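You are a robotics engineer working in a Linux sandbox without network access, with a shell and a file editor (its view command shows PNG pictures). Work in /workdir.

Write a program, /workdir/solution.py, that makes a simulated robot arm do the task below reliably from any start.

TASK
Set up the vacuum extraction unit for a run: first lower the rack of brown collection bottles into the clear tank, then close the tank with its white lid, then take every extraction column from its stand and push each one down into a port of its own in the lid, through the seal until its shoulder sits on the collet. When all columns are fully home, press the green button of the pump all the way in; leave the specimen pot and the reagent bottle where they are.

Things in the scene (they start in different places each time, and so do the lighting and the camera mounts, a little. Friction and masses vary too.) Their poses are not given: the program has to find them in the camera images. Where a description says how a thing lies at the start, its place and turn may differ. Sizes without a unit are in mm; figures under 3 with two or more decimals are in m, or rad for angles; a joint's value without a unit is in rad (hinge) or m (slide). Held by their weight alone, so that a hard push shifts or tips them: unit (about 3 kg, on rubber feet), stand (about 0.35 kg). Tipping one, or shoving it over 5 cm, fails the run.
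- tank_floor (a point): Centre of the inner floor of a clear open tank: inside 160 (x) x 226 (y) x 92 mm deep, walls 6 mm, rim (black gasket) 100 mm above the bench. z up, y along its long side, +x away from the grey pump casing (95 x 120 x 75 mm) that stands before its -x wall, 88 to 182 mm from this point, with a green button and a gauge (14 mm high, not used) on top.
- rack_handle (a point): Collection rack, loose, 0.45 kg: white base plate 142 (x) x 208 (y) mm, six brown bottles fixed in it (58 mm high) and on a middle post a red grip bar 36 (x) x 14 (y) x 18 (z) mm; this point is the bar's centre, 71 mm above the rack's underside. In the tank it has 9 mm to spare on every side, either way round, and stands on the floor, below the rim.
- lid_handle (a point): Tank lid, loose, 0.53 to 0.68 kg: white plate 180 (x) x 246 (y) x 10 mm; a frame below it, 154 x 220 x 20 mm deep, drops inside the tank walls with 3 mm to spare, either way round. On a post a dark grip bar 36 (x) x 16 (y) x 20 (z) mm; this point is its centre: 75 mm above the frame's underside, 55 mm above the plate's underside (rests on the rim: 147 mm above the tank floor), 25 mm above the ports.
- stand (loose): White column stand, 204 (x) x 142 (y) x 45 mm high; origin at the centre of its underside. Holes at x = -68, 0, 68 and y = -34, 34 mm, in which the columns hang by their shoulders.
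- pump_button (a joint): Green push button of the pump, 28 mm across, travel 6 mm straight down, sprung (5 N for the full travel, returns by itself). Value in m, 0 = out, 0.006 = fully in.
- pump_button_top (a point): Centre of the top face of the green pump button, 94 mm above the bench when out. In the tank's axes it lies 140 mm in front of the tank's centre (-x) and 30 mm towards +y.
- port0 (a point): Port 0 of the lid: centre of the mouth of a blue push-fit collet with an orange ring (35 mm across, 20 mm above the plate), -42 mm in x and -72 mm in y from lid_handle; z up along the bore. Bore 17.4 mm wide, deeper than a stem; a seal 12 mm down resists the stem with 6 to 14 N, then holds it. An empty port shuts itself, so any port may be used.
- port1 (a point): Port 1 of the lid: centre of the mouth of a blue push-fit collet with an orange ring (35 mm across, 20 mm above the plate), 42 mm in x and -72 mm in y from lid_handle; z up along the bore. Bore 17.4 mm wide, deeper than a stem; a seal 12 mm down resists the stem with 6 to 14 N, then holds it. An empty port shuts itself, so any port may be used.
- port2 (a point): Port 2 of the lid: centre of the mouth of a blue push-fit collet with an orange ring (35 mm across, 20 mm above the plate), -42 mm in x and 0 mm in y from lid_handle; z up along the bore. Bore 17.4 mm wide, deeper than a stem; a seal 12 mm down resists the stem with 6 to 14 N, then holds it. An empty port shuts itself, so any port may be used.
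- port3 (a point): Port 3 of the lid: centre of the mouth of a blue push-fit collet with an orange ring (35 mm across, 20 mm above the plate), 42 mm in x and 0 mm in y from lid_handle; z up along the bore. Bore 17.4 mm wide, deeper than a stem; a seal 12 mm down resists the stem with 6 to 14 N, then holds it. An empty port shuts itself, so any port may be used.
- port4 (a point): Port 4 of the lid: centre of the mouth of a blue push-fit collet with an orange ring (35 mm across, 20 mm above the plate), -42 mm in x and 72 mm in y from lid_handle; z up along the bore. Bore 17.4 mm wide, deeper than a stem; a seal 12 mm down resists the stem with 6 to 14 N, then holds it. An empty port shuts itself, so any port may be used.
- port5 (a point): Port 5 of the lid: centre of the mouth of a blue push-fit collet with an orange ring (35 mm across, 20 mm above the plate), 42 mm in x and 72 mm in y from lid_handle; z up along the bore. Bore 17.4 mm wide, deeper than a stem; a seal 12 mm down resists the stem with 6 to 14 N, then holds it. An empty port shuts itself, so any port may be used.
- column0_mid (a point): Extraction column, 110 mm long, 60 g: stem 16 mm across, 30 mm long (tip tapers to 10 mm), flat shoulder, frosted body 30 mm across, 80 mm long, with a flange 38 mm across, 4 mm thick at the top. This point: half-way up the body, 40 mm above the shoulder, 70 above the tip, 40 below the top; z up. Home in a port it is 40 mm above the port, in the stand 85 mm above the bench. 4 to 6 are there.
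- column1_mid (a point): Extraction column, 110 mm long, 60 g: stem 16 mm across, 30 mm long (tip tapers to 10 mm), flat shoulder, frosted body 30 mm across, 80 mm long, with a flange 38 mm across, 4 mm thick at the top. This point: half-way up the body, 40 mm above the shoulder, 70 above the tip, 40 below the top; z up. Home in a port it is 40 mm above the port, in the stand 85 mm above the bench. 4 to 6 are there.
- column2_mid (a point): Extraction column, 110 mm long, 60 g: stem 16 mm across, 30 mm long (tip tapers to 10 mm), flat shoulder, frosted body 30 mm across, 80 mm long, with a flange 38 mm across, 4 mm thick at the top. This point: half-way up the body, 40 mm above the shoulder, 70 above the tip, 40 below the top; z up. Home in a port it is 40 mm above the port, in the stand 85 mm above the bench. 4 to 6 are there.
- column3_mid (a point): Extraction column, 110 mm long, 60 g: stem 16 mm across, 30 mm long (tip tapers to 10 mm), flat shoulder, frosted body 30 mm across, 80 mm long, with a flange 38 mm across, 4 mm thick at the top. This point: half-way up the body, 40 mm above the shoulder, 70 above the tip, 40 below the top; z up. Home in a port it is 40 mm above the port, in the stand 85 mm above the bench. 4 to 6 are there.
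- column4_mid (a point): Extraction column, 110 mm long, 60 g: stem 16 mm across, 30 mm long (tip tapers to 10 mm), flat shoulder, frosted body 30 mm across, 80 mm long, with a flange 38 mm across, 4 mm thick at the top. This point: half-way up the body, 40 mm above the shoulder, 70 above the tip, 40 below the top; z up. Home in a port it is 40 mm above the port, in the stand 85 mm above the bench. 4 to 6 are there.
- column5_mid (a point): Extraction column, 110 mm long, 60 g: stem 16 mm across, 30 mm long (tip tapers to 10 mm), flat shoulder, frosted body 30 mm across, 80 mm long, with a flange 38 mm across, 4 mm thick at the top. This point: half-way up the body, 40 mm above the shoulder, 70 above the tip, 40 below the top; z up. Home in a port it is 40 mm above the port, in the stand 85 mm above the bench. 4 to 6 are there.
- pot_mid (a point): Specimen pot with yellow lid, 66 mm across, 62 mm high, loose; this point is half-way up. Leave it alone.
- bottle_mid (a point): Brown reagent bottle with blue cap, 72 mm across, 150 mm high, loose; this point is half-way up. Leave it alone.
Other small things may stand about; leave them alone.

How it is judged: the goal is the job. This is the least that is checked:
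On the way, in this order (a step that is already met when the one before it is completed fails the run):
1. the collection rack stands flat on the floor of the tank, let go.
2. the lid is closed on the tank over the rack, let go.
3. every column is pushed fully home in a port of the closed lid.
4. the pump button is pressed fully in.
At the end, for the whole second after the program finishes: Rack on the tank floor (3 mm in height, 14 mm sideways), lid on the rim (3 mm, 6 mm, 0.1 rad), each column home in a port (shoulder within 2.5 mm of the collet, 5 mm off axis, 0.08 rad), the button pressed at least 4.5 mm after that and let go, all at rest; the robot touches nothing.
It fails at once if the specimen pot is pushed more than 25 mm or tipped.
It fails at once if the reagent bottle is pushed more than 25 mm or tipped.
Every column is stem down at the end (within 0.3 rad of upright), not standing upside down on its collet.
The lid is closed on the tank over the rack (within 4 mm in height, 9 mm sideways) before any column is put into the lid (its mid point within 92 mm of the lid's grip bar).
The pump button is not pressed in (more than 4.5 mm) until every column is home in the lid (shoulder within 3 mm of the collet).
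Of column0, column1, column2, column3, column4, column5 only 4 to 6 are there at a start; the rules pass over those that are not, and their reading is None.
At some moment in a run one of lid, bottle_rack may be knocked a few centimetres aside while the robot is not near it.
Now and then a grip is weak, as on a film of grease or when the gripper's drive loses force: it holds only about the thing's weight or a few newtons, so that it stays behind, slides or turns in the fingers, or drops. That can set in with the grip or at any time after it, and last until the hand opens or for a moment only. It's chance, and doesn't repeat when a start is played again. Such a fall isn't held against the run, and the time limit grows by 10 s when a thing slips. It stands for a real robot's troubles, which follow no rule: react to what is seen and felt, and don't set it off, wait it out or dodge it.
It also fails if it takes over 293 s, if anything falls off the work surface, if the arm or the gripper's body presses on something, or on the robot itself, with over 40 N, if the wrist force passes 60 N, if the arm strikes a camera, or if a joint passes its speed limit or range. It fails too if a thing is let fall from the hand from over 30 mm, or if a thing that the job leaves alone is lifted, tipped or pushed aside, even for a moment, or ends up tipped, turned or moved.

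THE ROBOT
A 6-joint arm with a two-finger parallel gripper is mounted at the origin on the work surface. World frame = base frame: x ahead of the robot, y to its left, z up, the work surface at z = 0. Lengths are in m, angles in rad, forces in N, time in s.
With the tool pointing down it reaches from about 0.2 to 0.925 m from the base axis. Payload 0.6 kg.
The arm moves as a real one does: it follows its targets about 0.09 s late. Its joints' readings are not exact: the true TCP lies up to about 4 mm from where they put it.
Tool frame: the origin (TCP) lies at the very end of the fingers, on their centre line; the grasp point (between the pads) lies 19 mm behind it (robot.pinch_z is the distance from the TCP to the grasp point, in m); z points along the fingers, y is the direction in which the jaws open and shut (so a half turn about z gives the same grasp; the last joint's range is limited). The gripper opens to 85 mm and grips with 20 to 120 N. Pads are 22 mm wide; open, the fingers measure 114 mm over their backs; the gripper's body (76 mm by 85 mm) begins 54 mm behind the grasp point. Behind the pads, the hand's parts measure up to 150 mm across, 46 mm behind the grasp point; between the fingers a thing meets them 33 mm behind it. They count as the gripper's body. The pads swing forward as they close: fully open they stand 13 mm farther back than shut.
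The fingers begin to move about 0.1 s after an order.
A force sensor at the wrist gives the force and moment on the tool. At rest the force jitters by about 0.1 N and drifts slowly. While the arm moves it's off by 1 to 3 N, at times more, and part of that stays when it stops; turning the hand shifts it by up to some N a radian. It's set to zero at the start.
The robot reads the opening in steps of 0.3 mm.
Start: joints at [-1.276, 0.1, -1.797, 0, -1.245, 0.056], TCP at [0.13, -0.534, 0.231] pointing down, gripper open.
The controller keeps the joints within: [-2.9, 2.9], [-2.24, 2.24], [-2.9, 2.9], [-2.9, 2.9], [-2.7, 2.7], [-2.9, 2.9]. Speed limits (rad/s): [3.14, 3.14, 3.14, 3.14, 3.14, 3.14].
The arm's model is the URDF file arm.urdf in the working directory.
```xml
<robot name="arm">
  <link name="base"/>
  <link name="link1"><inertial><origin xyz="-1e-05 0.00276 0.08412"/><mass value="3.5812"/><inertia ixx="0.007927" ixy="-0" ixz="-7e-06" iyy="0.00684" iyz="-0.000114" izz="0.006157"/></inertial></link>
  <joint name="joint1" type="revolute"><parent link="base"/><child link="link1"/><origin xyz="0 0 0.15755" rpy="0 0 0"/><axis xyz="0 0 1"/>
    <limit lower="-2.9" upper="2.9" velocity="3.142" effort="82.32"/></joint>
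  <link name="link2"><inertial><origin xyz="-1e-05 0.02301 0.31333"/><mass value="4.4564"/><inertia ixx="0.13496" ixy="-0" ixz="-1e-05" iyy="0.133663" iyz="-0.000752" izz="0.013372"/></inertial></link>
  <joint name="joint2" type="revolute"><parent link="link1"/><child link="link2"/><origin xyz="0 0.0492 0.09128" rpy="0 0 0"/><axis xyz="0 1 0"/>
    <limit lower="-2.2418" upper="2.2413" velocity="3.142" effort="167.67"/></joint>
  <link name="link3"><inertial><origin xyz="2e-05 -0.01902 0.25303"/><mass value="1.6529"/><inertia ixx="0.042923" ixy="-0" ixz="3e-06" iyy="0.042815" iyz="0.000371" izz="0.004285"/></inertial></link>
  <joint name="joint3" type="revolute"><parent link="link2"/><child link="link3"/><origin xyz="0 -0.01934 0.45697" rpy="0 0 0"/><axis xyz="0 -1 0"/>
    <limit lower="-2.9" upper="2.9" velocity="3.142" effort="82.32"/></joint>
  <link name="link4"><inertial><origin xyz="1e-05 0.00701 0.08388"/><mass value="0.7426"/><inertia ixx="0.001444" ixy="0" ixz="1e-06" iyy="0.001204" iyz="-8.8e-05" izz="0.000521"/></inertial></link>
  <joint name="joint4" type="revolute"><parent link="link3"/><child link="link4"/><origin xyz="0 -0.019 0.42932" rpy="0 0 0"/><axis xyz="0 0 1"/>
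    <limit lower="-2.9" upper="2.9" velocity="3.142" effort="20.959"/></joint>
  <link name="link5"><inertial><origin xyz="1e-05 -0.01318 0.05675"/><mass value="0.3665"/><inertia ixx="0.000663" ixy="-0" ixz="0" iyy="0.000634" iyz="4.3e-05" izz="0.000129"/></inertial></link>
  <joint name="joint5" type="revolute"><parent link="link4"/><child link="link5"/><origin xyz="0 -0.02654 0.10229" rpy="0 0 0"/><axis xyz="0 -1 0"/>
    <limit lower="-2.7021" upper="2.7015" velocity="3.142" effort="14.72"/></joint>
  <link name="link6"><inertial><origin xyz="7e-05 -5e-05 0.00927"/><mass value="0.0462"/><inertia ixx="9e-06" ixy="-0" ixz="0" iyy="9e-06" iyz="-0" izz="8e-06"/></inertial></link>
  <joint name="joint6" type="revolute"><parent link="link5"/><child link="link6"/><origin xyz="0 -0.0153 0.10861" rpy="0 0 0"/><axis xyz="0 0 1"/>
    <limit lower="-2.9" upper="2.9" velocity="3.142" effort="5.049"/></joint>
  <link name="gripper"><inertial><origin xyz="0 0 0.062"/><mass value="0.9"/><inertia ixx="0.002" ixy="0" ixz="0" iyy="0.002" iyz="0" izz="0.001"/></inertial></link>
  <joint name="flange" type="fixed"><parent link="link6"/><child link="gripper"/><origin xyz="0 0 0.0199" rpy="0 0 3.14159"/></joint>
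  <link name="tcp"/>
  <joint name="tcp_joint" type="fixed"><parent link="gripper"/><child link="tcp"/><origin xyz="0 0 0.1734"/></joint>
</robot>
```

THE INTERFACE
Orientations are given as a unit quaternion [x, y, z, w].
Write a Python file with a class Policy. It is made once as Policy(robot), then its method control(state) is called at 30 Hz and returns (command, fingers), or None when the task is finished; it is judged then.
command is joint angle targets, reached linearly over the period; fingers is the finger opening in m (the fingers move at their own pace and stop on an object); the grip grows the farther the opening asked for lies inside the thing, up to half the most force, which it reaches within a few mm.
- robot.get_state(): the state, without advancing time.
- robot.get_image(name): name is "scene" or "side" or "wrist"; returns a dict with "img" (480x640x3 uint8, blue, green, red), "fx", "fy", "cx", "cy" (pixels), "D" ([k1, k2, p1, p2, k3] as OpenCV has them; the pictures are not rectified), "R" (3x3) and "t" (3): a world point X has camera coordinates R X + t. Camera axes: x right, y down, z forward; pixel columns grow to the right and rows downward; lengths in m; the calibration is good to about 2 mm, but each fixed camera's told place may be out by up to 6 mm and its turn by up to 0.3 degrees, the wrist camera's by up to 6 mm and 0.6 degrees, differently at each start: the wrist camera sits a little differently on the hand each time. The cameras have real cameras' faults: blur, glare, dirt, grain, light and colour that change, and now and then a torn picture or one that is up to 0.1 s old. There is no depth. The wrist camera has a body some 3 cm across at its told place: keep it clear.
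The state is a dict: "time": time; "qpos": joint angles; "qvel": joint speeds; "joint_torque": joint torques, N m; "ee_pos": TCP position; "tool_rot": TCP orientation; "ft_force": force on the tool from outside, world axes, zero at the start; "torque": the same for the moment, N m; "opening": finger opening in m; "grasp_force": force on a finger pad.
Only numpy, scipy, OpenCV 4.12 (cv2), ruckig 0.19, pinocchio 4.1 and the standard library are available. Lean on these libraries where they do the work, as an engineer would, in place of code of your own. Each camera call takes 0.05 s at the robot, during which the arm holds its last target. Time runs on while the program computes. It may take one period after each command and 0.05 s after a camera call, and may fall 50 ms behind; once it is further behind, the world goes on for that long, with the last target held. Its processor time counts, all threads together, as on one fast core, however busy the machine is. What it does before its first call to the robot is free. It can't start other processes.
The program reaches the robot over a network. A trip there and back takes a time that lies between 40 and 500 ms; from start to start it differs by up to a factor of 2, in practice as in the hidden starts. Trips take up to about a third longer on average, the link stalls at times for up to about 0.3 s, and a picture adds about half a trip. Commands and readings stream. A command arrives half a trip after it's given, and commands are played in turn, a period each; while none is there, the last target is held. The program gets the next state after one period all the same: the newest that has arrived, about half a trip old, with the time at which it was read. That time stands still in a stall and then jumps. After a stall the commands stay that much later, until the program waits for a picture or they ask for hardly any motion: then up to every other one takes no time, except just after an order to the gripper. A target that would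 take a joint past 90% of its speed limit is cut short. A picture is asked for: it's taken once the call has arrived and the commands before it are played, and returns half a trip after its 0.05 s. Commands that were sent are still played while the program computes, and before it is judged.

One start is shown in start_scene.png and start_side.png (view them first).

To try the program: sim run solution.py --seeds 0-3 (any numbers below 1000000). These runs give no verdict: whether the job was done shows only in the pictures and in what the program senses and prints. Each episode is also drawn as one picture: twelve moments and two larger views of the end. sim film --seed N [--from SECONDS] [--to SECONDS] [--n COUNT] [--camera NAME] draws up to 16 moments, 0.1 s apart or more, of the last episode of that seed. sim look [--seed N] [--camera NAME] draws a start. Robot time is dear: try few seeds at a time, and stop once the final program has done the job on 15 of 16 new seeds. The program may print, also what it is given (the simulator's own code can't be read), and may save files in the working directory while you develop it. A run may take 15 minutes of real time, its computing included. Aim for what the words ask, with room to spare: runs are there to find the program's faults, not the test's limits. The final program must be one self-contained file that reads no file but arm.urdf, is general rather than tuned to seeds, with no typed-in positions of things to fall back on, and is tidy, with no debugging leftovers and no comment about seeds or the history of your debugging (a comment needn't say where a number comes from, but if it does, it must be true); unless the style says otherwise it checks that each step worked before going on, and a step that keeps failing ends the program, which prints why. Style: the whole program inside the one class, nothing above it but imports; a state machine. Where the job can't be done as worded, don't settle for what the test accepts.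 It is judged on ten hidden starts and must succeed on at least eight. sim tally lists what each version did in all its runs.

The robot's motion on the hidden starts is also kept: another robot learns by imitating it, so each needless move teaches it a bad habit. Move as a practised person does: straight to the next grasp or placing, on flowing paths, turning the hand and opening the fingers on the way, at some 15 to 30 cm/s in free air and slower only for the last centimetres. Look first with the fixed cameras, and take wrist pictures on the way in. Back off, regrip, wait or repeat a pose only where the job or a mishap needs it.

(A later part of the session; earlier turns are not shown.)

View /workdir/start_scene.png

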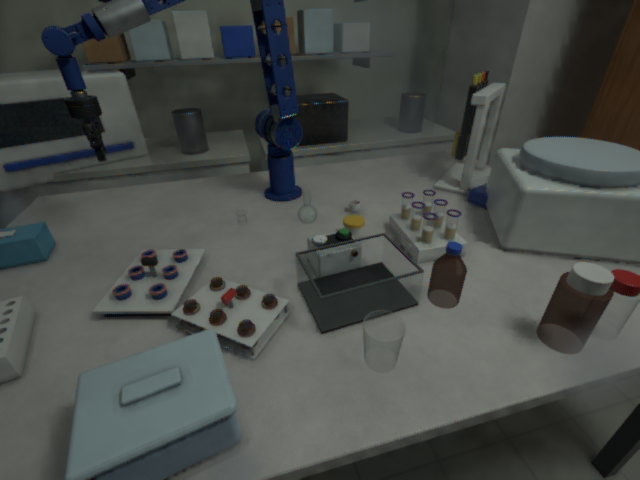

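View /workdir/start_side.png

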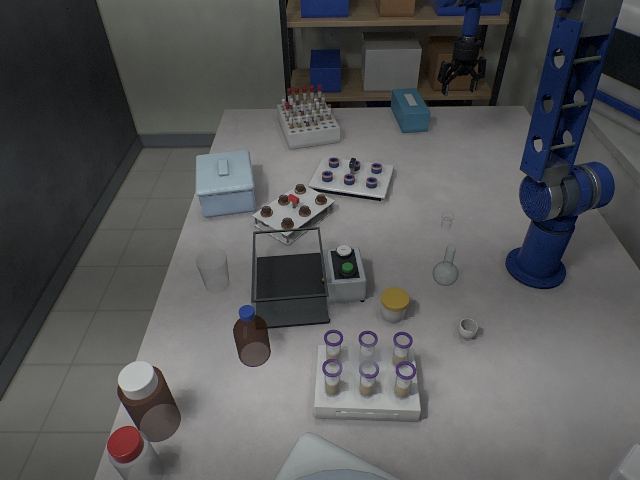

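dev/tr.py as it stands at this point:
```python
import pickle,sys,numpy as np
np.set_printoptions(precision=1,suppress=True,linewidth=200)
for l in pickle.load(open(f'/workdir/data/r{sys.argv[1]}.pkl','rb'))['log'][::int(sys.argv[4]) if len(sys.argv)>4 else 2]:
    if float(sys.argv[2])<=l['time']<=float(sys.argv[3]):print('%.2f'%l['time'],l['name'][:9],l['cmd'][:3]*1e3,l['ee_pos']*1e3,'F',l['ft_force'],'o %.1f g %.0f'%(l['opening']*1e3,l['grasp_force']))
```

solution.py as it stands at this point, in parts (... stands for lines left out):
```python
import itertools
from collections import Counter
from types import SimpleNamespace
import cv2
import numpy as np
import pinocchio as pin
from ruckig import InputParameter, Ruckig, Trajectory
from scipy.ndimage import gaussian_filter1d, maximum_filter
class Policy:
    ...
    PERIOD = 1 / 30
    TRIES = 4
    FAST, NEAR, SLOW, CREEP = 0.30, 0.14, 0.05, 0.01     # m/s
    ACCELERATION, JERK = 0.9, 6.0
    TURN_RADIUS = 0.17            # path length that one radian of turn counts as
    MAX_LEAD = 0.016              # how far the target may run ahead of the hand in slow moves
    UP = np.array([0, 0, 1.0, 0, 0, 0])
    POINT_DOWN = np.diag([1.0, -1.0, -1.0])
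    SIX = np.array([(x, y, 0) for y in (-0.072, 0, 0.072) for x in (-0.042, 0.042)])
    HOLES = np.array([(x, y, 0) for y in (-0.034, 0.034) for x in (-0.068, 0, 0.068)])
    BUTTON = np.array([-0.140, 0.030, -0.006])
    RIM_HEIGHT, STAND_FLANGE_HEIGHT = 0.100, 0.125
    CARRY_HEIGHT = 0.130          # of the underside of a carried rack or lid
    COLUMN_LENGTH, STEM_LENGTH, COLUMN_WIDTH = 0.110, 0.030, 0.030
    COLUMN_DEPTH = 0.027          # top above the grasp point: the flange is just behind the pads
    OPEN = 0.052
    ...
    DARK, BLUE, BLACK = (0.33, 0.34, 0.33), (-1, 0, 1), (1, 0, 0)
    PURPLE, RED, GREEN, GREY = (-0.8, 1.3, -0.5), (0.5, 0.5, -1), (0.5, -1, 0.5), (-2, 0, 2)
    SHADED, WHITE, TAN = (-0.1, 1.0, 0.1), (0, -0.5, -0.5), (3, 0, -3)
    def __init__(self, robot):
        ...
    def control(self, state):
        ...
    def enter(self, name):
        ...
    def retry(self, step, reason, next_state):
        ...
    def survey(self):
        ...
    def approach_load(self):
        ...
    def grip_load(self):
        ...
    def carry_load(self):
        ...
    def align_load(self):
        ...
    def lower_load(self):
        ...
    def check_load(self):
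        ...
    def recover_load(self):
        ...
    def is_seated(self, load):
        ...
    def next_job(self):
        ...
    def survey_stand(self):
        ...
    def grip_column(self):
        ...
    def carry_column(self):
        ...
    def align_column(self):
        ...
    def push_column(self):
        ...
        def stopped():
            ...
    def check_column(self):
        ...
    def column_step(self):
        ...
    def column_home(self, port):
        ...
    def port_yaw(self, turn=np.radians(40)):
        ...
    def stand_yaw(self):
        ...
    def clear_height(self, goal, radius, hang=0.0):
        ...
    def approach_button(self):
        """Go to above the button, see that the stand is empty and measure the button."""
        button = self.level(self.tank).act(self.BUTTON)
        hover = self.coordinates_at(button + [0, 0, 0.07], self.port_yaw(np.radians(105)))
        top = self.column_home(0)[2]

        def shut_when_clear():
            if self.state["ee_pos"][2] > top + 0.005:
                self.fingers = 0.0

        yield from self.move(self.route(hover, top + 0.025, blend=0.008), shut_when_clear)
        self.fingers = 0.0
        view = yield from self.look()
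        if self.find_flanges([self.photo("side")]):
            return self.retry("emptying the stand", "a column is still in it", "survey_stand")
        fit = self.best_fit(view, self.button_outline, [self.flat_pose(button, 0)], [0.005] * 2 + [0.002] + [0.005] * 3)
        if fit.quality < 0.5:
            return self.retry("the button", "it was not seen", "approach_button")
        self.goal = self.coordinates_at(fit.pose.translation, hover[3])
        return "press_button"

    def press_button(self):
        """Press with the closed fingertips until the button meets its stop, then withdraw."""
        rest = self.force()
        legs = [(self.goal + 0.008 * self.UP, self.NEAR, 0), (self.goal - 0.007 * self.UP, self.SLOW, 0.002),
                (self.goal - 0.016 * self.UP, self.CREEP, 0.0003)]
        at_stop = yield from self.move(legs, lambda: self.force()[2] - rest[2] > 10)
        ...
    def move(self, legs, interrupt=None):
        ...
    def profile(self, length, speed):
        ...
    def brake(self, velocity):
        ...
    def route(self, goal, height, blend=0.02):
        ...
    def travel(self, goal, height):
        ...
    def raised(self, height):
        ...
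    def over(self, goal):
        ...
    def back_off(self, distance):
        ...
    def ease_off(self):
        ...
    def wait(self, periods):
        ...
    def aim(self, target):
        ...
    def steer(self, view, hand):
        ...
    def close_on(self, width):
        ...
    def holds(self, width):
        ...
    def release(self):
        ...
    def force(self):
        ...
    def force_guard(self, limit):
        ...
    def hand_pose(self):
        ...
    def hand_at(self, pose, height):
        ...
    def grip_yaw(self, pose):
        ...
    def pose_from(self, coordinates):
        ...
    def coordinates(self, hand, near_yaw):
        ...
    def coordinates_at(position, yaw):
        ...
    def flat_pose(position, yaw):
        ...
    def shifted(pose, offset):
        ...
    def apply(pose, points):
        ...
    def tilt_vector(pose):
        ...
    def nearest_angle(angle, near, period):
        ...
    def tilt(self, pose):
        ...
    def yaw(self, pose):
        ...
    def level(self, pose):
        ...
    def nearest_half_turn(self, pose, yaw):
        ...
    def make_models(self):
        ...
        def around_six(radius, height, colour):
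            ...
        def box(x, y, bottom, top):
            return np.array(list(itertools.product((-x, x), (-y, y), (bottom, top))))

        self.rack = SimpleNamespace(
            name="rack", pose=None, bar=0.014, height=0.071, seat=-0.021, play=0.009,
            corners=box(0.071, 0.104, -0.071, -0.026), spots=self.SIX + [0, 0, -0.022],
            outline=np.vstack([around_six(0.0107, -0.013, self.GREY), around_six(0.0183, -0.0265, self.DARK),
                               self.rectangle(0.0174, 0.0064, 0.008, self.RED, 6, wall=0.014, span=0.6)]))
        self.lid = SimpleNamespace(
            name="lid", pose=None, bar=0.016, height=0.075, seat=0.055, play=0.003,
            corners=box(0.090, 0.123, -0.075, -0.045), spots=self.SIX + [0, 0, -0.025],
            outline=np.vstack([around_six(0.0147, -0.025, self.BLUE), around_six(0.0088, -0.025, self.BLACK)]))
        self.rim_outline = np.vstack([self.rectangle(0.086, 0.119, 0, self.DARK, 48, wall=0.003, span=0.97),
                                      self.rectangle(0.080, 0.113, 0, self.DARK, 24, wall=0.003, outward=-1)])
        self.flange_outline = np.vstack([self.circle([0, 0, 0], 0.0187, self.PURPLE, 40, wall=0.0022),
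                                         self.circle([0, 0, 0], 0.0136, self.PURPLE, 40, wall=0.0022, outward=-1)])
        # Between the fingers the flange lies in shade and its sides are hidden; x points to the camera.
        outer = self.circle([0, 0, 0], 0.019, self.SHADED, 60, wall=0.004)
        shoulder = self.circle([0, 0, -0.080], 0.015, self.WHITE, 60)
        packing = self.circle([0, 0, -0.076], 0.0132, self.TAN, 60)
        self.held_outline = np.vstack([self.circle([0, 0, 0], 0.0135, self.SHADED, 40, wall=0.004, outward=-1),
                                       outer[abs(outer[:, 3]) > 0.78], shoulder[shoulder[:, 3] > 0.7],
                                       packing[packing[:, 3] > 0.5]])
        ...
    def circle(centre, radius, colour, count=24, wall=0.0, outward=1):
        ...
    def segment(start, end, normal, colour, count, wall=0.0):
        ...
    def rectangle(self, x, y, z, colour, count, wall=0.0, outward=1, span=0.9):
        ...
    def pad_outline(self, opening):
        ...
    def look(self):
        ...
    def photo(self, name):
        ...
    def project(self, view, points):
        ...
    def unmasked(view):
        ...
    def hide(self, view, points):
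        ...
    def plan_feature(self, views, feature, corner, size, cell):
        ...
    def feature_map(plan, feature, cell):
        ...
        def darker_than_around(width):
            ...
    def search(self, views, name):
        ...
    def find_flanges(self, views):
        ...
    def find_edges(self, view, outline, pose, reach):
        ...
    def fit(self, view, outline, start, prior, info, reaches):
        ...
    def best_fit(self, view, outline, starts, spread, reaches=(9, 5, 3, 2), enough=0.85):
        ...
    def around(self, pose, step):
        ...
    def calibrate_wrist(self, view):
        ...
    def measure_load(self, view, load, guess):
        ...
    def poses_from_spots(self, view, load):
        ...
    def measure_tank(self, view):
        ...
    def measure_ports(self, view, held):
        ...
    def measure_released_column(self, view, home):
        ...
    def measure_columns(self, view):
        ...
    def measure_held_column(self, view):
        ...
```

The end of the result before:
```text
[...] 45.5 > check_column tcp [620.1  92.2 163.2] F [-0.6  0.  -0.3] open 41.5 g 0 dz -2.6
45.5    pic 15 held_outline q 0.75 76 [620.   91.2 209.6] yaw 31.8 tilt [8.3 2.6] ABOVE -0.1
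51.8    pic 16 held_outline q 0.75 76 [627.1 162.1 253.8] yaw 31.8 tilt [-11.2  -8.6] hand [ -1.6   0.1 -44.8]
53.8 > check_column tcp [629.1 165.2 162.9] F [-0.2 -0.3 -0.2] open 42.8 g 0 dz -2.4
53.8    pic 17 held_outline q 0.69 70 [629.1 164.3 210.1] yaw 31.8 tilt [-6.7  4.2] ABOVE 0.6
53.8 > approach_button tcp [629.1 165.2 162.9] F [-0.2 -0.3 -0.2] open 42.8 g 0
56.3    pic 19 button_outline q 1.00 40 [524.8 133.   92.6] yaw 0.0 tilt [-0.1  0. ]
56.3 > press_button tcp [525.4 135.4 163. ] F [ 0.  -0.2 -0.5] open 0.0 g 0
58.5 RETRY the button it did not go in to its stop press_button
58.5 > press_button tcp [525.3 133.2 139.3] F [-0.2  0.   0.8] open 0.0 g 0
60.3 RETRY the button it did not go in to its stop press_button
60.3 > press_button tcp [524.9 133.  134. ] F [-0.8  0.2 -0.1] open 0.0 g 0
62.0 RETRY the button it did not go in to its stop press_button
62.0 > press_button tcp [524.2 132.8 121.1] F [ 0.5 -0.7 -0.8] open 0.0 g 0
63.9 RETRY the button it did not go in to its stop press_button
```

```bash
cd /workdir; python3 dev/tr.py 2 67.8 70.2; cat > dev/pk.py <<'E'
import pickle,sys,numpy as np,itertools
for s in sys.argv[1:]:
    L=pickle.load(open(f'/workdir/data/r{s}.pkl','rb'))['log'];o=[]
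    for n,g in itertools.groupby(L,lambda l:l['name']):
        g=list(g);f=[np.linalg.norm(l['ft_force']) for l in g]
        if max(f)>9:o.append('%s@%.1f:%.0f'%(n[:7],g[np.argmax(f)]['time'],max(f)))
    print(s,*o)
E
python3 dev/pk.py 0 1 2 3
```

View /workdir/pics/film_26_2.png

```text
67.81 press_but [482.8  43.7 163.5] [482.2  43.7 163.4] F [-0.5  0.2 -0.6] o 0.0 g 0
68.30 press_but [482.8  43.6 162.5] [482.8  43.7 163.5] F [-0.4  0.3 -0.1] o 0.0 g 0
68.38 press_but [482.8  43.5 158.9] [482.8  43.7 163.5] F [-0.3  0.2  0. ] o 0.0 g 0
68.44 press_but [482.8  43.3 151.9] [482.8  43.7 163.5] F [-0.5  0.4 -0.1] o 0.0 g 0
68.50 press_but [482.7  43.  142.9] [483.2  43.7 163.5] F [-0.2  0.1  0.1] o 0.0 g 0
68.56 press_but [482.6  42.7 133.6] [483.8  43.8 162.5] F [-0.3  0.2  1. ] o 0.0 g 0
68.64 press_but [482.5  42.3 124.3] [483.9  43.6 157.2] F [-0.5  1.   0.8] o 0.0 g 0
68.71 press_but [482.5  42.  115.1] [483.7  43.3 149.8] F [-0.6  0.8  0.4] o 0.0 g 0
68.78 press_but [482.4  41.8 107.2] [483.2  43.  140.2] F [-0.5  0.6 -0.2] o 0.0 g 0
68.84 press_but [482.4  41.6 102.3] [482.6  42.5 130.1] F [-0.3  1.2  0.2] o 0.0 g 0
68.91 press_but [482.3  41.5 100.4] [482.2  42.2 120.4] F [-0.2  0.9  0.3] o 0.0 g 0
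68.97 press_but [482.3  41.5  98.4] [482.1  41.9 112.5] F [0.5 0.2 0.1] o 0.0 g 0
69.03 press_but [482.3  41.5  95.2] [481.8  41.6 105.2] F [ 0.   0.  -0.3] o 0.0 g 0
69.10 press_but [482.3  41.5  91.8] [481.5  41.4 100.9] F [-0.5  0.3 -0.3] o 0.0 g 0
69.17 press_but [482.3  41.5  88.5] [481.8  41.4  99.2] F [-0.6  0.4 -0.4] o 0.0 g 0
69.20 press_but [482.3  41.5  86.1] [482.2  41.5  98.5] F [-0.4  0.6  0.2] o 0.0 g 0
69.31 press_but [482.3  41.5  85.4] [482.7  41.5  94.6] F [-2.3  0.3  3.3] o 0.0 g 1
69.38 press_but [482.3  41.5  84.8] [482.7  41.5  91.7] F [-2.5  0.6  4.8] o 0.0 g 2
69.43 press_but [482.3  41.5  85.1] [482.9  41.6  90.8] F [-10.2   0.6  31.4] o 0.0 g 16
69.51 press_but [482.3  41.5  87.1] [483.   41.6  90.7] F [-14.2   0.1  36.8] o -0.0 g 18
69.56 press_but [482.3  41.5  92.5] [483.   41.6  90.7] F [-15.4   0.   38.1] o -0.0 g 19
69.63 press_but [482.3  41.5 100.8] [483.   41.6  90.6] F [-16.2  -0.3  39. ] o -0.0 g 19
69.67 press_but [482.3  41.5 110. ] [483.   41.6  90.7] F [-15.8  -0.2  37.4] o -0.0 g 19
69.75 press_but [482.3  41.5 119.4] [482.8  41.6  91.3] F [-6.3 -0.2  8.5] o 0.0 g 4
69.84 press_but [482.3  41.5 128.5] [482.7  41.5  94.7] F [0.4 0.2 1.7] o 0.0 g 1
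69.90 press_but [482.3  41.5 136.3] [482.1  41.5  99.1] F [-0.7  0.5 -1.5] o 0.0 g 0
69.97 press_but [482.3  41.5 140.8] [480.9  41.3 108.1] F [-0.8  0.2 -0.6] o 0.0 g 0
70.03 press_but [482.3  41.5 142.4] [481.2  41.3 115.4] F [-0.9 -0.1 -0.5] o 0.0 g 0
70.11 press_but [482.3  41.5 142.5] [482.2  41.5 127.9] F [-0.9  0.5  0. ] o 0.0 g 0
70.17 press_but [482.3  41.5 142.2] [482.7  41.6 136.1] F [-0.5  0.9  1.1] o 0.0 g 0
0 grip_lo@5.0:12 lower_l@9.8:13 grip_lo@15.1:10 lower_l@19.4:14 push_co@30.1:29 push_co@38.9:20 push_co@48.0:19 push_co@56.5:21 push_co@65.4:22 push_co@74.1:20 press_b@81.5:48
1 lower_l@9.0:11 lower_l@17.7:13 push_co@27.6:28 push_co@36.2:18 push_co@45.5:20 push_co@54.4:23 push_co@63.2:22 press_b@73.1:38
2 lower_l@9.4:12 lower_l@18.8:13 push_co@28.7:21 push_co@37.5:19 push_co@47.1:24 push_co@55.9:18 push_co@64.8:21 press_b@71.4:44
3 lower_l@19.2:10 push_co@28.1:18 push_co@36.4:17 push_co@44.9:21 push_co@53.2:20 press_b@63.4:40
```

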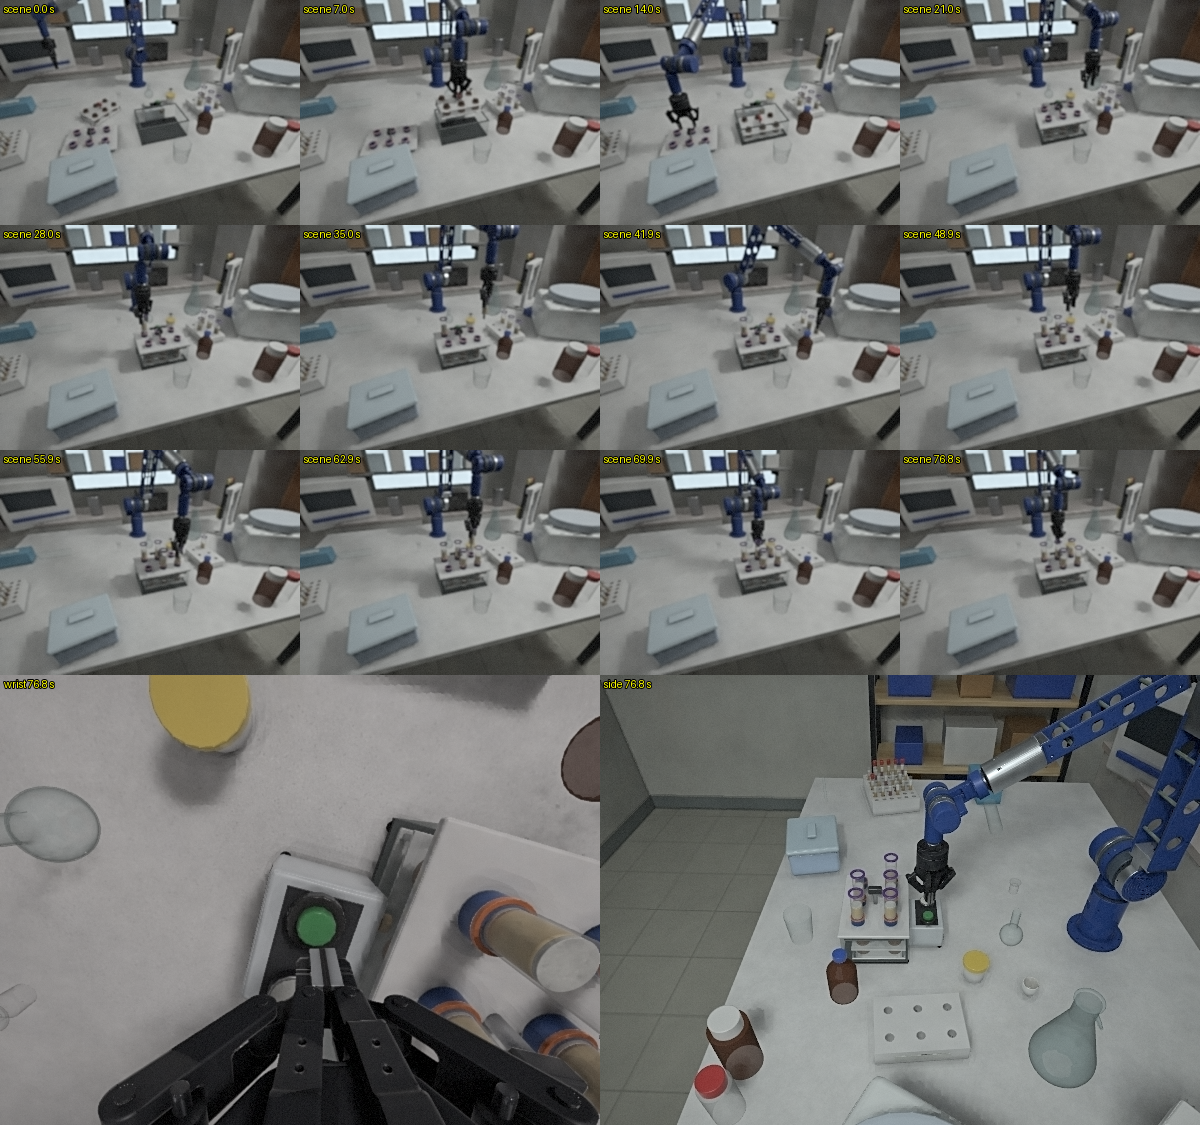

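```bash
cd /workdir; python3 - <<'E'
import pickle,numpy as np,re
for s in range(4):
    d=pickle.load(open(f'data/r{s}.pkl','rb'));L=[l for l in d['log'] if l['name']=='press_button']
    print([e for e in d['ev'] if 'button_out' in e or 'rim_out' in e][-2:])
    print(sorted({(round(l['ee_pos'][2]*1e3,1),round(l['ft_force'][2],1)) for l in L if l['ee_pos'][2]<.1},reverse=True).__repr__().replace('np.float64','').replace('(','').replace(')','')[:1100])
E
python3 dev/tr.py 0 3.2 6 2;  python3 dev/tr.py 0 17.4 20 2
```

```text
['11.3    pic 5 rim_outline q 0.91 192 [666.2 -31.7  99.2] yaw 4.1 tilt [ 1.2 -2. ]', '77.5    pic 23 button_outline q 0.97 39 [523.8 -15.4  92.7] yaw 0.0 tilt [-0.2 -0.1]']
[99.8, 0.4, 99.8, -0.3, 99.8, -0.4, 99.4, 0.4, 99.1, 0.3, 99.0, 0.3, 99.0, -0.1, 98.8, 0.3, 98.7, 0.6, 98.6, -0.4, 98.5, 0.3, 98.5, 0.2, 98.1, 0.2, 98.1, -0.0, 98.0, 0.4, 97.8, 0.7, 97.7, 0.5, 97.7, -0.4, 97.3, 1.0, 97.2, 1.7, 97.1, 2.1, 97.0, 1.9, 96.7, 2.3, 96.6, 2.2, 96.3, 2.2, 96.3, 1.7, 95.9, 0.5, 95.6, 2.6, 95.5, 3.1, 95.4, 2.8, 94.5, 1.5, 94.3, 3.2, 94.2, 3.5, 94.1, 3.8, 93.8, 4.0, 93.2, 2.2, 92.9, 4.4, 92.7, 2.4, 92.5, 4.3, 92.5, 3.4, 92.4, 4.6, 91.7, 3.4, 91.4, 5.4, 91.3, 4.4, 91.3, 3.8, 91.2, 8.0, 91.1, 12.1, 91.0, 18.1, 91.0, 18.0, 91.0, 17.9, 91.0, 17.6, 91.0, 15.0, 90.9, 21.6, 90.9, 21.4, 90.8, 28.1, 90.8, 28.0, 90.8, 27.0, 90.8, 25.8, 90.8, 24.6, 90.7, 33.0, 90.7, 32.9, 90.7, 32.7, 90.7, 32.5, 90.7, 32.3, 90.7, 32.1, 90.7, 31.9, 90.7, 31.1, 90.7, 30.6, 90.7, 29.4, 90.6, 37.4, 90.6, 37.3, 90.6, 36.3, 90.6, 36.2, 90.6, 35.1, 90.6, 35.0, 90.6, 34.6, 90.6, 34.5, 90.6, 34.4, 90.6, 34.3, 90.6, 34.2, 90.6, 34.1, 90.6, 33.9, 90.6, 33.8, 90.6, 33.6, 90.6, 33.4, 90.5, 41.5, 90.5, 41.0, 90.5, 40.0, 90.5, 39.8, 90.5, 39.2, 90.5, 38.8, 90.4, 43.9, 90.4, 43.8, 90.4, 43.4]
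['10.5    pic 5 rim_outline q 0.91 189 [652.7 -51.2  99.5] yaw -4.3 tilt [ 0.4 -2.1]', '66.1    pic 21 button_outline q 0.90 36 [514.5 -12.9  93. ] yaw -0.0 tilt [-0.2 -0.1]']
[99.9, 0.2, 99.9, 0.1, 99.9, -0.0, 99.4, 0.0, 99.2, 0.5, 99.1, 0.5, 99.0, -0.4, 98.7, 0.3, 98.5, 0.6, 98.3, 0.6, 97.9, 0.9, 97.6, 0.6, 97.1, 1.9, 97.1, 1.3, 97.0, 2.4, 97.0, 0.9, 96.7, 2.3, 96.4, 2.3, 96.4, 1.1, 96.1, 0.9, 95.7, 2.7, 95.5, 1.2, 95.4, 3.4, 95.3, 2.9, 95.0, 2.9, 94.6, 3.1, 94.3, 3.9, 94.1, 2.9, 94.1, 2.1, 93.9, 4.2, 93.8, 3.6, 93.5, 3.9, 93.5, 2.4, 93.3, 2.3, 92.7, 4.7, 92.2, 4.3, 92.2, 4.0, 92.2, 3.9, 91.9, 5.0, 91.9, 4.9, 91.8, 3.5, 91.3, 5.9, 91.3, 5.3, 91.2, 9.7, 91.1, 9.5, 91.0, 19.3, 90.9, 24.1, 90.9, 20.4, 90.9, 19.6, 90.8, 26.1, 90.8, 26.0, 90.7, 34.5, 90.7, 34.3, 90.7, 33.8, 90.7, 33.7, 90.7, 33.6, 90.7, 33.5, 90.7, 33.4, 90.7, 33.3, 90.7, 33.1, 90.7, 33.0, 90.7, 32.6, 90.7, 32.5, 90.7, 32.3, 90.7, 32.1, 90.7, 32.0, 90.7, 31.6, 90.7, 31.4, 90.7, 31.3, 90.7, 31.2, 90.7, 30.9, 90.7, 30.8, 90.7, 30.7, 90.7, 30.6, 90.7, 30.3, 90.7, 30.2]
['10.9    pic 5 rim_outline q 0.91 190 [623.2  15.1  99.5] yaw 0.6 tilt [-0.2 -5.3]', '67.8    pic 21 button_outline q 0.93 37 [482.3  41.5  92.5] yaw 0.0 tilt [-0.1  0. ]']
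[99.9, -0.2, 99.3, -0.1, 99.2, -0.1, 99.2, -0.3, 99.2, -0.4, 99.1, -1.5, 98.8, 0.2, 98.6, 0.2, 98.5, 0.2, 97.8, 0.4, 97.8, 0.2, 97.7, 0.4, 97.7, 0.2, 97.1, 1.9, 96.8, 2.0, 96.8, 1.8, 96.5, 0.5, 96.3, 0.2, 96.1, 2.8, 95.8, 2.1, 95.5, 2.7, 95.5, 2.4, 94.7, 1.7, 94.6, 3.3, 94.5, 2.5, 94.5, 2.2, 94.4, 3.3, 94.1, 3.3, 94.0, 3.3, 93.6, 1.9, 93.3, 3.8, 93.1, 4.1, 93.1, 3.7, 92.9, 4.1, 92.9, 3.9, 92.1, 4.2, 92.1, 3.6, 92.0, 3.7, 91.8, 3.7, 91.7, 4.8, 91.4, 4.6, 91.3, 9.3, 91.3, 8.5, 91.2, 11.4, 91.0, 22.6, 91.0, 22.0, 91.0, 21.4, 91.0, 18.7, 91.0, 18.5, 90.9, 25.6, 90.8, 31.4, 90.8, 30.7, 90.7, 38.8, 90.7, 38.7, 90.7, 38.3, 90.7, 38.1, 90.7, 37.6, 90.7, 37.5, 90.7, 37.4, 90.7, 37.3, 90.7, 36.8, 90.7, 36.6, 90.7, 35.1, 90.7, 35.0, 90.7, 34.7, 90.7, 34.6, 90.7, 34.5, 90.7, 34.3, 90.6, 40.5, 90.6, 40.3, 90.6, 40.1, 90.6, 39.7, 90.6, 39.6, 90.6, 39.3, 90.6, 39.2, 90.6, 39.1, 90.6, 39.0, 90.6, 38.9]
['11.1    pic 5 rim_outline q 0.86 178 [660.1  86.1  99.3] yaw -8.2 tilt [ 1.2 -0.3]', '56.3    pic 19 button_outline q 1.00 40 [524.8 133.   92.6] yaw 0.0 tilt [-0.1  0. ]']
[99.7, -0.3, 99.7, -0.7, 99.7, -1.3, 99.4, -0.2, 99.3, -0.5, 98.8, 0.3, 98.7, 0.2, 98.6, 0.0, 98.5, -0.1, 98.2, 0.4, 98.2, -1.2, 98.0, -0.1, 97.9, -0.4, 97.7, 0.6, 97.7, 0.1, 97.6, 0.0, 97.4, 0.9, 97.2, 1.4, 97.1, 0.6, 96.9, 2.4, 96.8, 1.8, 96.7, 2.1, 96.3, 2.6, 96.1, 0.4, 95.8, 1.7, 95.7, 2.5, 95.1, 2.9, 94.9, 2.7, 94.7, 1.9, 94.2, 1.8, 94.0, 2.6, 93.9, 3.5, 93.9, 1.8, 93.8, 3.5, 93.7, 3.8, 92.9, 2.4, 92.7, 4.0, 92.6, 3.9, 92.5, 2.8, 92.1, 4.7, 92.1, 3.4, 92.1, 3.2, 92.0, 4.4, 91.7, 3.6, 91.4, 3.7, 91.2, 4.8, 91.1, 11.1, 91.1, 8.8, 91.0, 15.8, 90.9, 20.4, 90.9, 19.2, 90.9, 18.3, 90.8, 25.7, 90.8, 23.5, 90.8, 20.3, 90.7, 30.7, 90.7, 30.4, 90.7, 30.1, 90.7, 29.9, 90.7, 29.2, 90.7, 28.7, 90.7, 28.6, 90.7, 27.4, 90.6, 34.4, 90.6, 34.3, 90.6, 34.2, 90.6, 33.1, 90.6, 33.0, 90.6, 32.8, 90.6, 32.5, 90.6, 32.3, 90.6, 32.2, 90.6, 32.1, 90.6, 32.0, 90.6, 31.9, 90.6, 31.8, 90.6, 31.6, 90.6, 31.5, 90.6, 31.3, 90.6, 30.7, 90.6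, 30.5, 90.5, 37.0, 90.5, 36.8, 90.5, 36.7, 90.5, 36.0]
3.52 grip_load [ 624.  -312.   155.7] [ 623.7 -311.9  156.1] F [-0.4  0.3 -0.1] o 52.0 g 0
3.58 grip_load [ 624.2 -312.3  153.7] [ 623.8 -312.   156.2] F [-0.4  0.1 -0. ] o 52.0 g 0
3.66 grip_load [ 624.7 -313.   148.2] [ 623.9 -312.1  156.3] F [-0.4  0.1 -0.1] o 52.0 g 0
3.71 grip_load [ 625.4 -314.2  139.1] [ 623.9 -312.1  156.3] F [-0.4  0.1  0. ] o 52.0 g 0
3.78 grip_load [ 626.4 -315.7  127.9] [ 624.4 -312.4  155.4] F [-0.4 -0.   0.5] o 52.0 g 0
3.85 grip_load [ 627.4 -317.2  116.3] [ 625.4 -313.1  152.6] F [0.1 0.  1.1] o 52.0 g 0
3.92 grip_load [ 628.2 -318.5  105.8] [ 626.4 -314.2  145.7] F [0.1 0.4 0.1] o 52.0 g 0
3.98 grip_load [ 628.8 -319.5   97.1] [ 626.9 -315.3  135. ] F [-0.8  0.4  1.1] o 52.0 g 0
4.05 grip_load [ 629.1 -319.9   89.1] [ 627.2 -316.5  122.5] F [ 0.   0.1 -0.3] o 52.0 g 0
4.10 grip_load [ 629.2 -320.    80.6] [ 627.3 -317.3  113.8] F [ 0.  -0.4 -0.3] o 52.0 g 0
4.17 grip_load [ 629.2 -320.    71.4] [ 627.8 -318.5  103.6] F [-0.3 -0.9 -0.5] o 52.0 g 0
4.24 grip_load [ 629.2 -320.    62.2] [ 628.5 -319.5   93.9] F [ 0.1 -0.4  0.3] o 52.0 g 0
4.32 grip_load [ 629.2 -320.    54.3] [ 629.  -320.1   85.2] F [-0.1  0.2  0.1] o 52.0 g 0
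4.39 grip_load [ 629.2 -320.    49.5] [ 629.3 -320.2   75.8] F [-0.6  0.7 -0. ] o 52.0 g 0
4.46 grip_load [ 629.2 -320.    47.9] [ 629.3 -320.2   66.8] F [ 0.5  0.5 -0.5] o 52.0 g 0
4.53 grip_load [ 629.2 -320.    47.7] [ 629.  -320.1   58. ] F [ 0.2  0.7 -0.7] o 52.0 g 0
4.58 grip_load [ 629.2 -320.    47.7] [ 628.7 -319.9   51.9] F [ 0.   0.  -0.9] o 52.0 g 0
4.64 grip_load [ 629.2 -320.    47.7] [ 628.4 -319.8   48.2] F [ 0.1  0.1 -0.9] o 52.0 g 0
4.72 grip_load [ 629.2 -320.    47.7] [ 628.6 -319.9   47. ] F [-0.1  0.2 -0.1] o 52.0 g 0
4.78 grip_load [ 629.2 -320.    47.7] [ 628.7 -319.9   47. ] F [-0.3  0.1 -0.4] o 51.3 g 0
4.84 grip_load [ 629.2 -320.    47.7] [ 628.7 -319.9   47. ] F [-0.3  0.3 -0.2] o 43.8 g 0
4.92 grip_load [ 629.2 -320.    47.7] [ 628.8 -320.    47. ] F [-0.1  0.3 -0.1] o 32.6 g 0
4.98 grip_load [ 629.2 -320.    47.7] [ 628.8 -320.    47.1] F [-0.1  0.2 -0.3] o 22.4 g 0
5.04 grip_load [ 629.2 -320.    47.7] [ 628.7 -320.    47.2] F [-9.3 -2.5  6.6] o 13.8 g 8
5.12 carry_loa [ 629.2 -320.    48. ] [ 629.  -320.1   47.4] F [-0.8  0.  -3.6] o 13.2 g 62
5.17 carry_loa [ 629.2 -320.    50.1] [ 629.  -320.1   47.4] F [-0.3 -0.1 -3.7] o 13.2 g 62
5.25 carry_loa [ 629.2 -320.    55.6] [ 629.  -320.1   47.4] F [-0.3 -0.2 -3.7] o 13.2 g 62
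5.31 carry_loa [ 629.2 -320.    65.1] [ 629.  -320.1   47.4] F [-0.3  0.  -3.7] o 13.2 g 62
5.38 carry_loa [ 629.2 -320.    78.6] [ 628.7 -320.    47.6] F [ 0.   0.  -4.9] o 13.2 g 62
5.46 carry_loa [ 629.2 -320.    95.4] [ 627.6 -319.5   50.5] F [-0.8 -0.  -5.7] o 13.2 g 62
5.52 carry_loa [ 629.2 -320.   114.1] [ 627.3 -319.3   56.5] F [-0.9 -0.5 -5.3] o 13.2 g 62
5.58 carry_loa [ 629.2 -320.   132.6] [ 627.6 -319.4   67.8] F [-0.8  0.1 -5.4] o 13.2 g 62
5.64 carry_loa [ 629.2 -320.   149.3] [ 628.  -319.6   81.1] F [-1.  -0.  -5.4] o 13.2 g 62
5.72 carry_loa [ 629.2 -320.   162.6] [ 628.6 -319.9  103.8] F [ 0.7 -0.8 -3.9] o 13.2 g 62
5.76 carry_loa [ 629.3 -318.8  171.9] [ 628.8 -320.   113.4] F [-0.  -0.8 -4.3] o 13.2 g 62
5.85 carry_loa [ 629.5 -314.7  177.1] [ 629.3 -320.2  139.3] F [ 0.1 -0.3 -4.1] o 13.2 g 62
5.92 carry_loa [ 630.  -306.7  179. ] [ 629.6 -320.4  155.6] F [ 0.4 -0.4 -2.7] o 13.2 g 62
5.98 carry_loa [ 630.7 -294.7  179.3] [ 629.9 -320.2  168. ] F [ 0.4  0.  -2.5] o 13.2 g 62
17.42 carry_loa [666.2 -31.8 182.5] [656.2 -39.4 181.2] F [-0.5  0.6 -6.6] o 14.8 g 59
17.48 align_loa [666.2 -31.8 182.5] [661.9 -34.1 181.1] F [ 0.4  0.8 -6.3] o 14.8 g 59
17.53 align_loa [666.2 -31.8 182.5] [664.3 -32.  181.2] F [-0.2  0.6 -6.6] o 14.8 g 59
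17.84 lower_loa [666.4 -31.9 182.2] [665.5 -31.6 181.7] F [-1.3 -0.2 -5.7] o 14.8 g 59
17.92 lower_loa [667.  -32.2 180.2] [665.7 -31.7 181.9] F [-1.2 -0.2 -5.8] o 14.8 g 59
17.96 lower_loa [667.1 -32.2 175.2] [665.8 -31.8 182. ] F [-1.2 -0.3 -5.6] o 14.8 g 59
18.03 lower_loa [667.1 -32.2 168.6] [666.  -31.9 182.3] F [-1.2 -0.3 -5.5] o 14.8 g 59
18.11 lower_loa [667.1 -32.2 162.1] [666.7 -32.5 182. ] F [-1.3 -0.5 -4.6] o 14.8 g 59
18.18 lower_loa [667.1 -32.2 157.5] [667.9 -32.8 179.5] F [-0.9 -0.8 -4.9] o 14.8 g 59
18.24 lower_loa [667.1 -32.2 155.2] [668.5 -32.8 174.1] F [-1.6 -1.1 -5.3] o 14.8 g 59
18.32 lower_loa [667.1 -32.2 152.6] [667.7 -32.8 165.7] F [-1.  -0.4 -5.6] o 14.8 g 59
18.38 lower_loa [667.1 -32.2 149.3] [666.9 -32.8 159.7] F [-0.7 -0.  -5.6] o 14.8 g 59
18.38 lower_loa [667.1 -32.2 146. ] [666.9 -32.8 159.7] F [-0.7 -0.  -5.6] o 14.8 g 59
18.48 lower_loa [667.1 -32.2 142.7] [666.4 -32.8 153.8] F [-1.2 -0.7 -6. ] o 14.8 g 59
18.57 lower_loa [667.1 -32.2 139.3] [666.9 -32.7 152.3] F [-1.2 -0.4 -5.3] o 14.8 g 59
18.64 lower_loa [667.1 -32.2 136.8] [667.4 -32.6 151.4] F [-1.4 -0.1 -4.8] o 14.8 g 59
18.71 lower_loa [667.1 -32.2 134.6] [667.8 -32.5 148.9] F [-0.8 -0.3 -5. ] o 14.8 g 59
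18.77 lower_loa [667.1 -32.2 132.3] [667.5 -32.4 145.4] F [-0.8 -0.4 -5. ] o 14.8 g 59
18.84 lower_loa [667.1 -32.2 131.4] [667.1 -32.3 141.6] F [-1.4  0.  -5.8] o 14.8 g 59
18.90 lower_loa [667.1 -32.2 130.7] [667.  -32.3 138.6] F [-0.8 -0.4 -5.9] o 14.8 g 59
18.97 lower_loa [667.1 -32.2 130.1] [666.9 -32.3 135.9] F [-1.2 -0.4 -5.9] o 14.8 g 59
19.04 lower_loa [667.1 -32.2 129.4] [667.  -32.3 133.5] F [-1.  -1.4 -4.3] o 14.8 g 59
19.11 lower_loa [667.1 -32.2 129.7] [667.1 -32.4 133.2] F [-4.4 -0.5  4.5] o 14.8 g 60
19.17 lower_loa [667.1 -32.2 131.1] [667.1 -32.4 133.2] F [-6.5 -0.3  5.8] o 14.8 g 60
19.23 lower_loa [667.1 -32.2 132.5] [667.2 -32.4 133.1] F [-8.  -0.   8.5] o 14.8 g 60
19.32 lower_loa [667.1 -32.2 132.7] [667.2 -32.4 133.1] F [-9.2 -0.1 10.5] o 14.8 g 61
19.38 lower_loa [667.1 -32.2 132.7] [667.2 -32.4 133.1] F [-9.3 -0.  10.5] o 14.8 g 61
19.42 lower_loa [667.1 -32.2 132.7] [667.2 -32.4 133.1] F [-7.6 -0.3  8.1] o 14.8 g 60
19.51 lower_loa [667.1 -32.2 132.7] [667.1 -32.4 133.2] F [-4.8 -0.5  3.1] o 14.8 g 60
19.57 lower_loa [667.1 -32.2 132.7] [667.1 -32.4 133.2] F [-4.7 -0.5  3.1] o 14.8 g 60
19.65 lower_loa [667.1 -32.2 132.7] [668.  -32.4 133.2] F [-0.8 -0.2  0. ] o 25.7 g 0
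19.71 lower_loa [667.1 -32.2 132.7] [668.  -32.4 133.2] F [-1.3 -0.4  0.3] o 34.5 g 0
```

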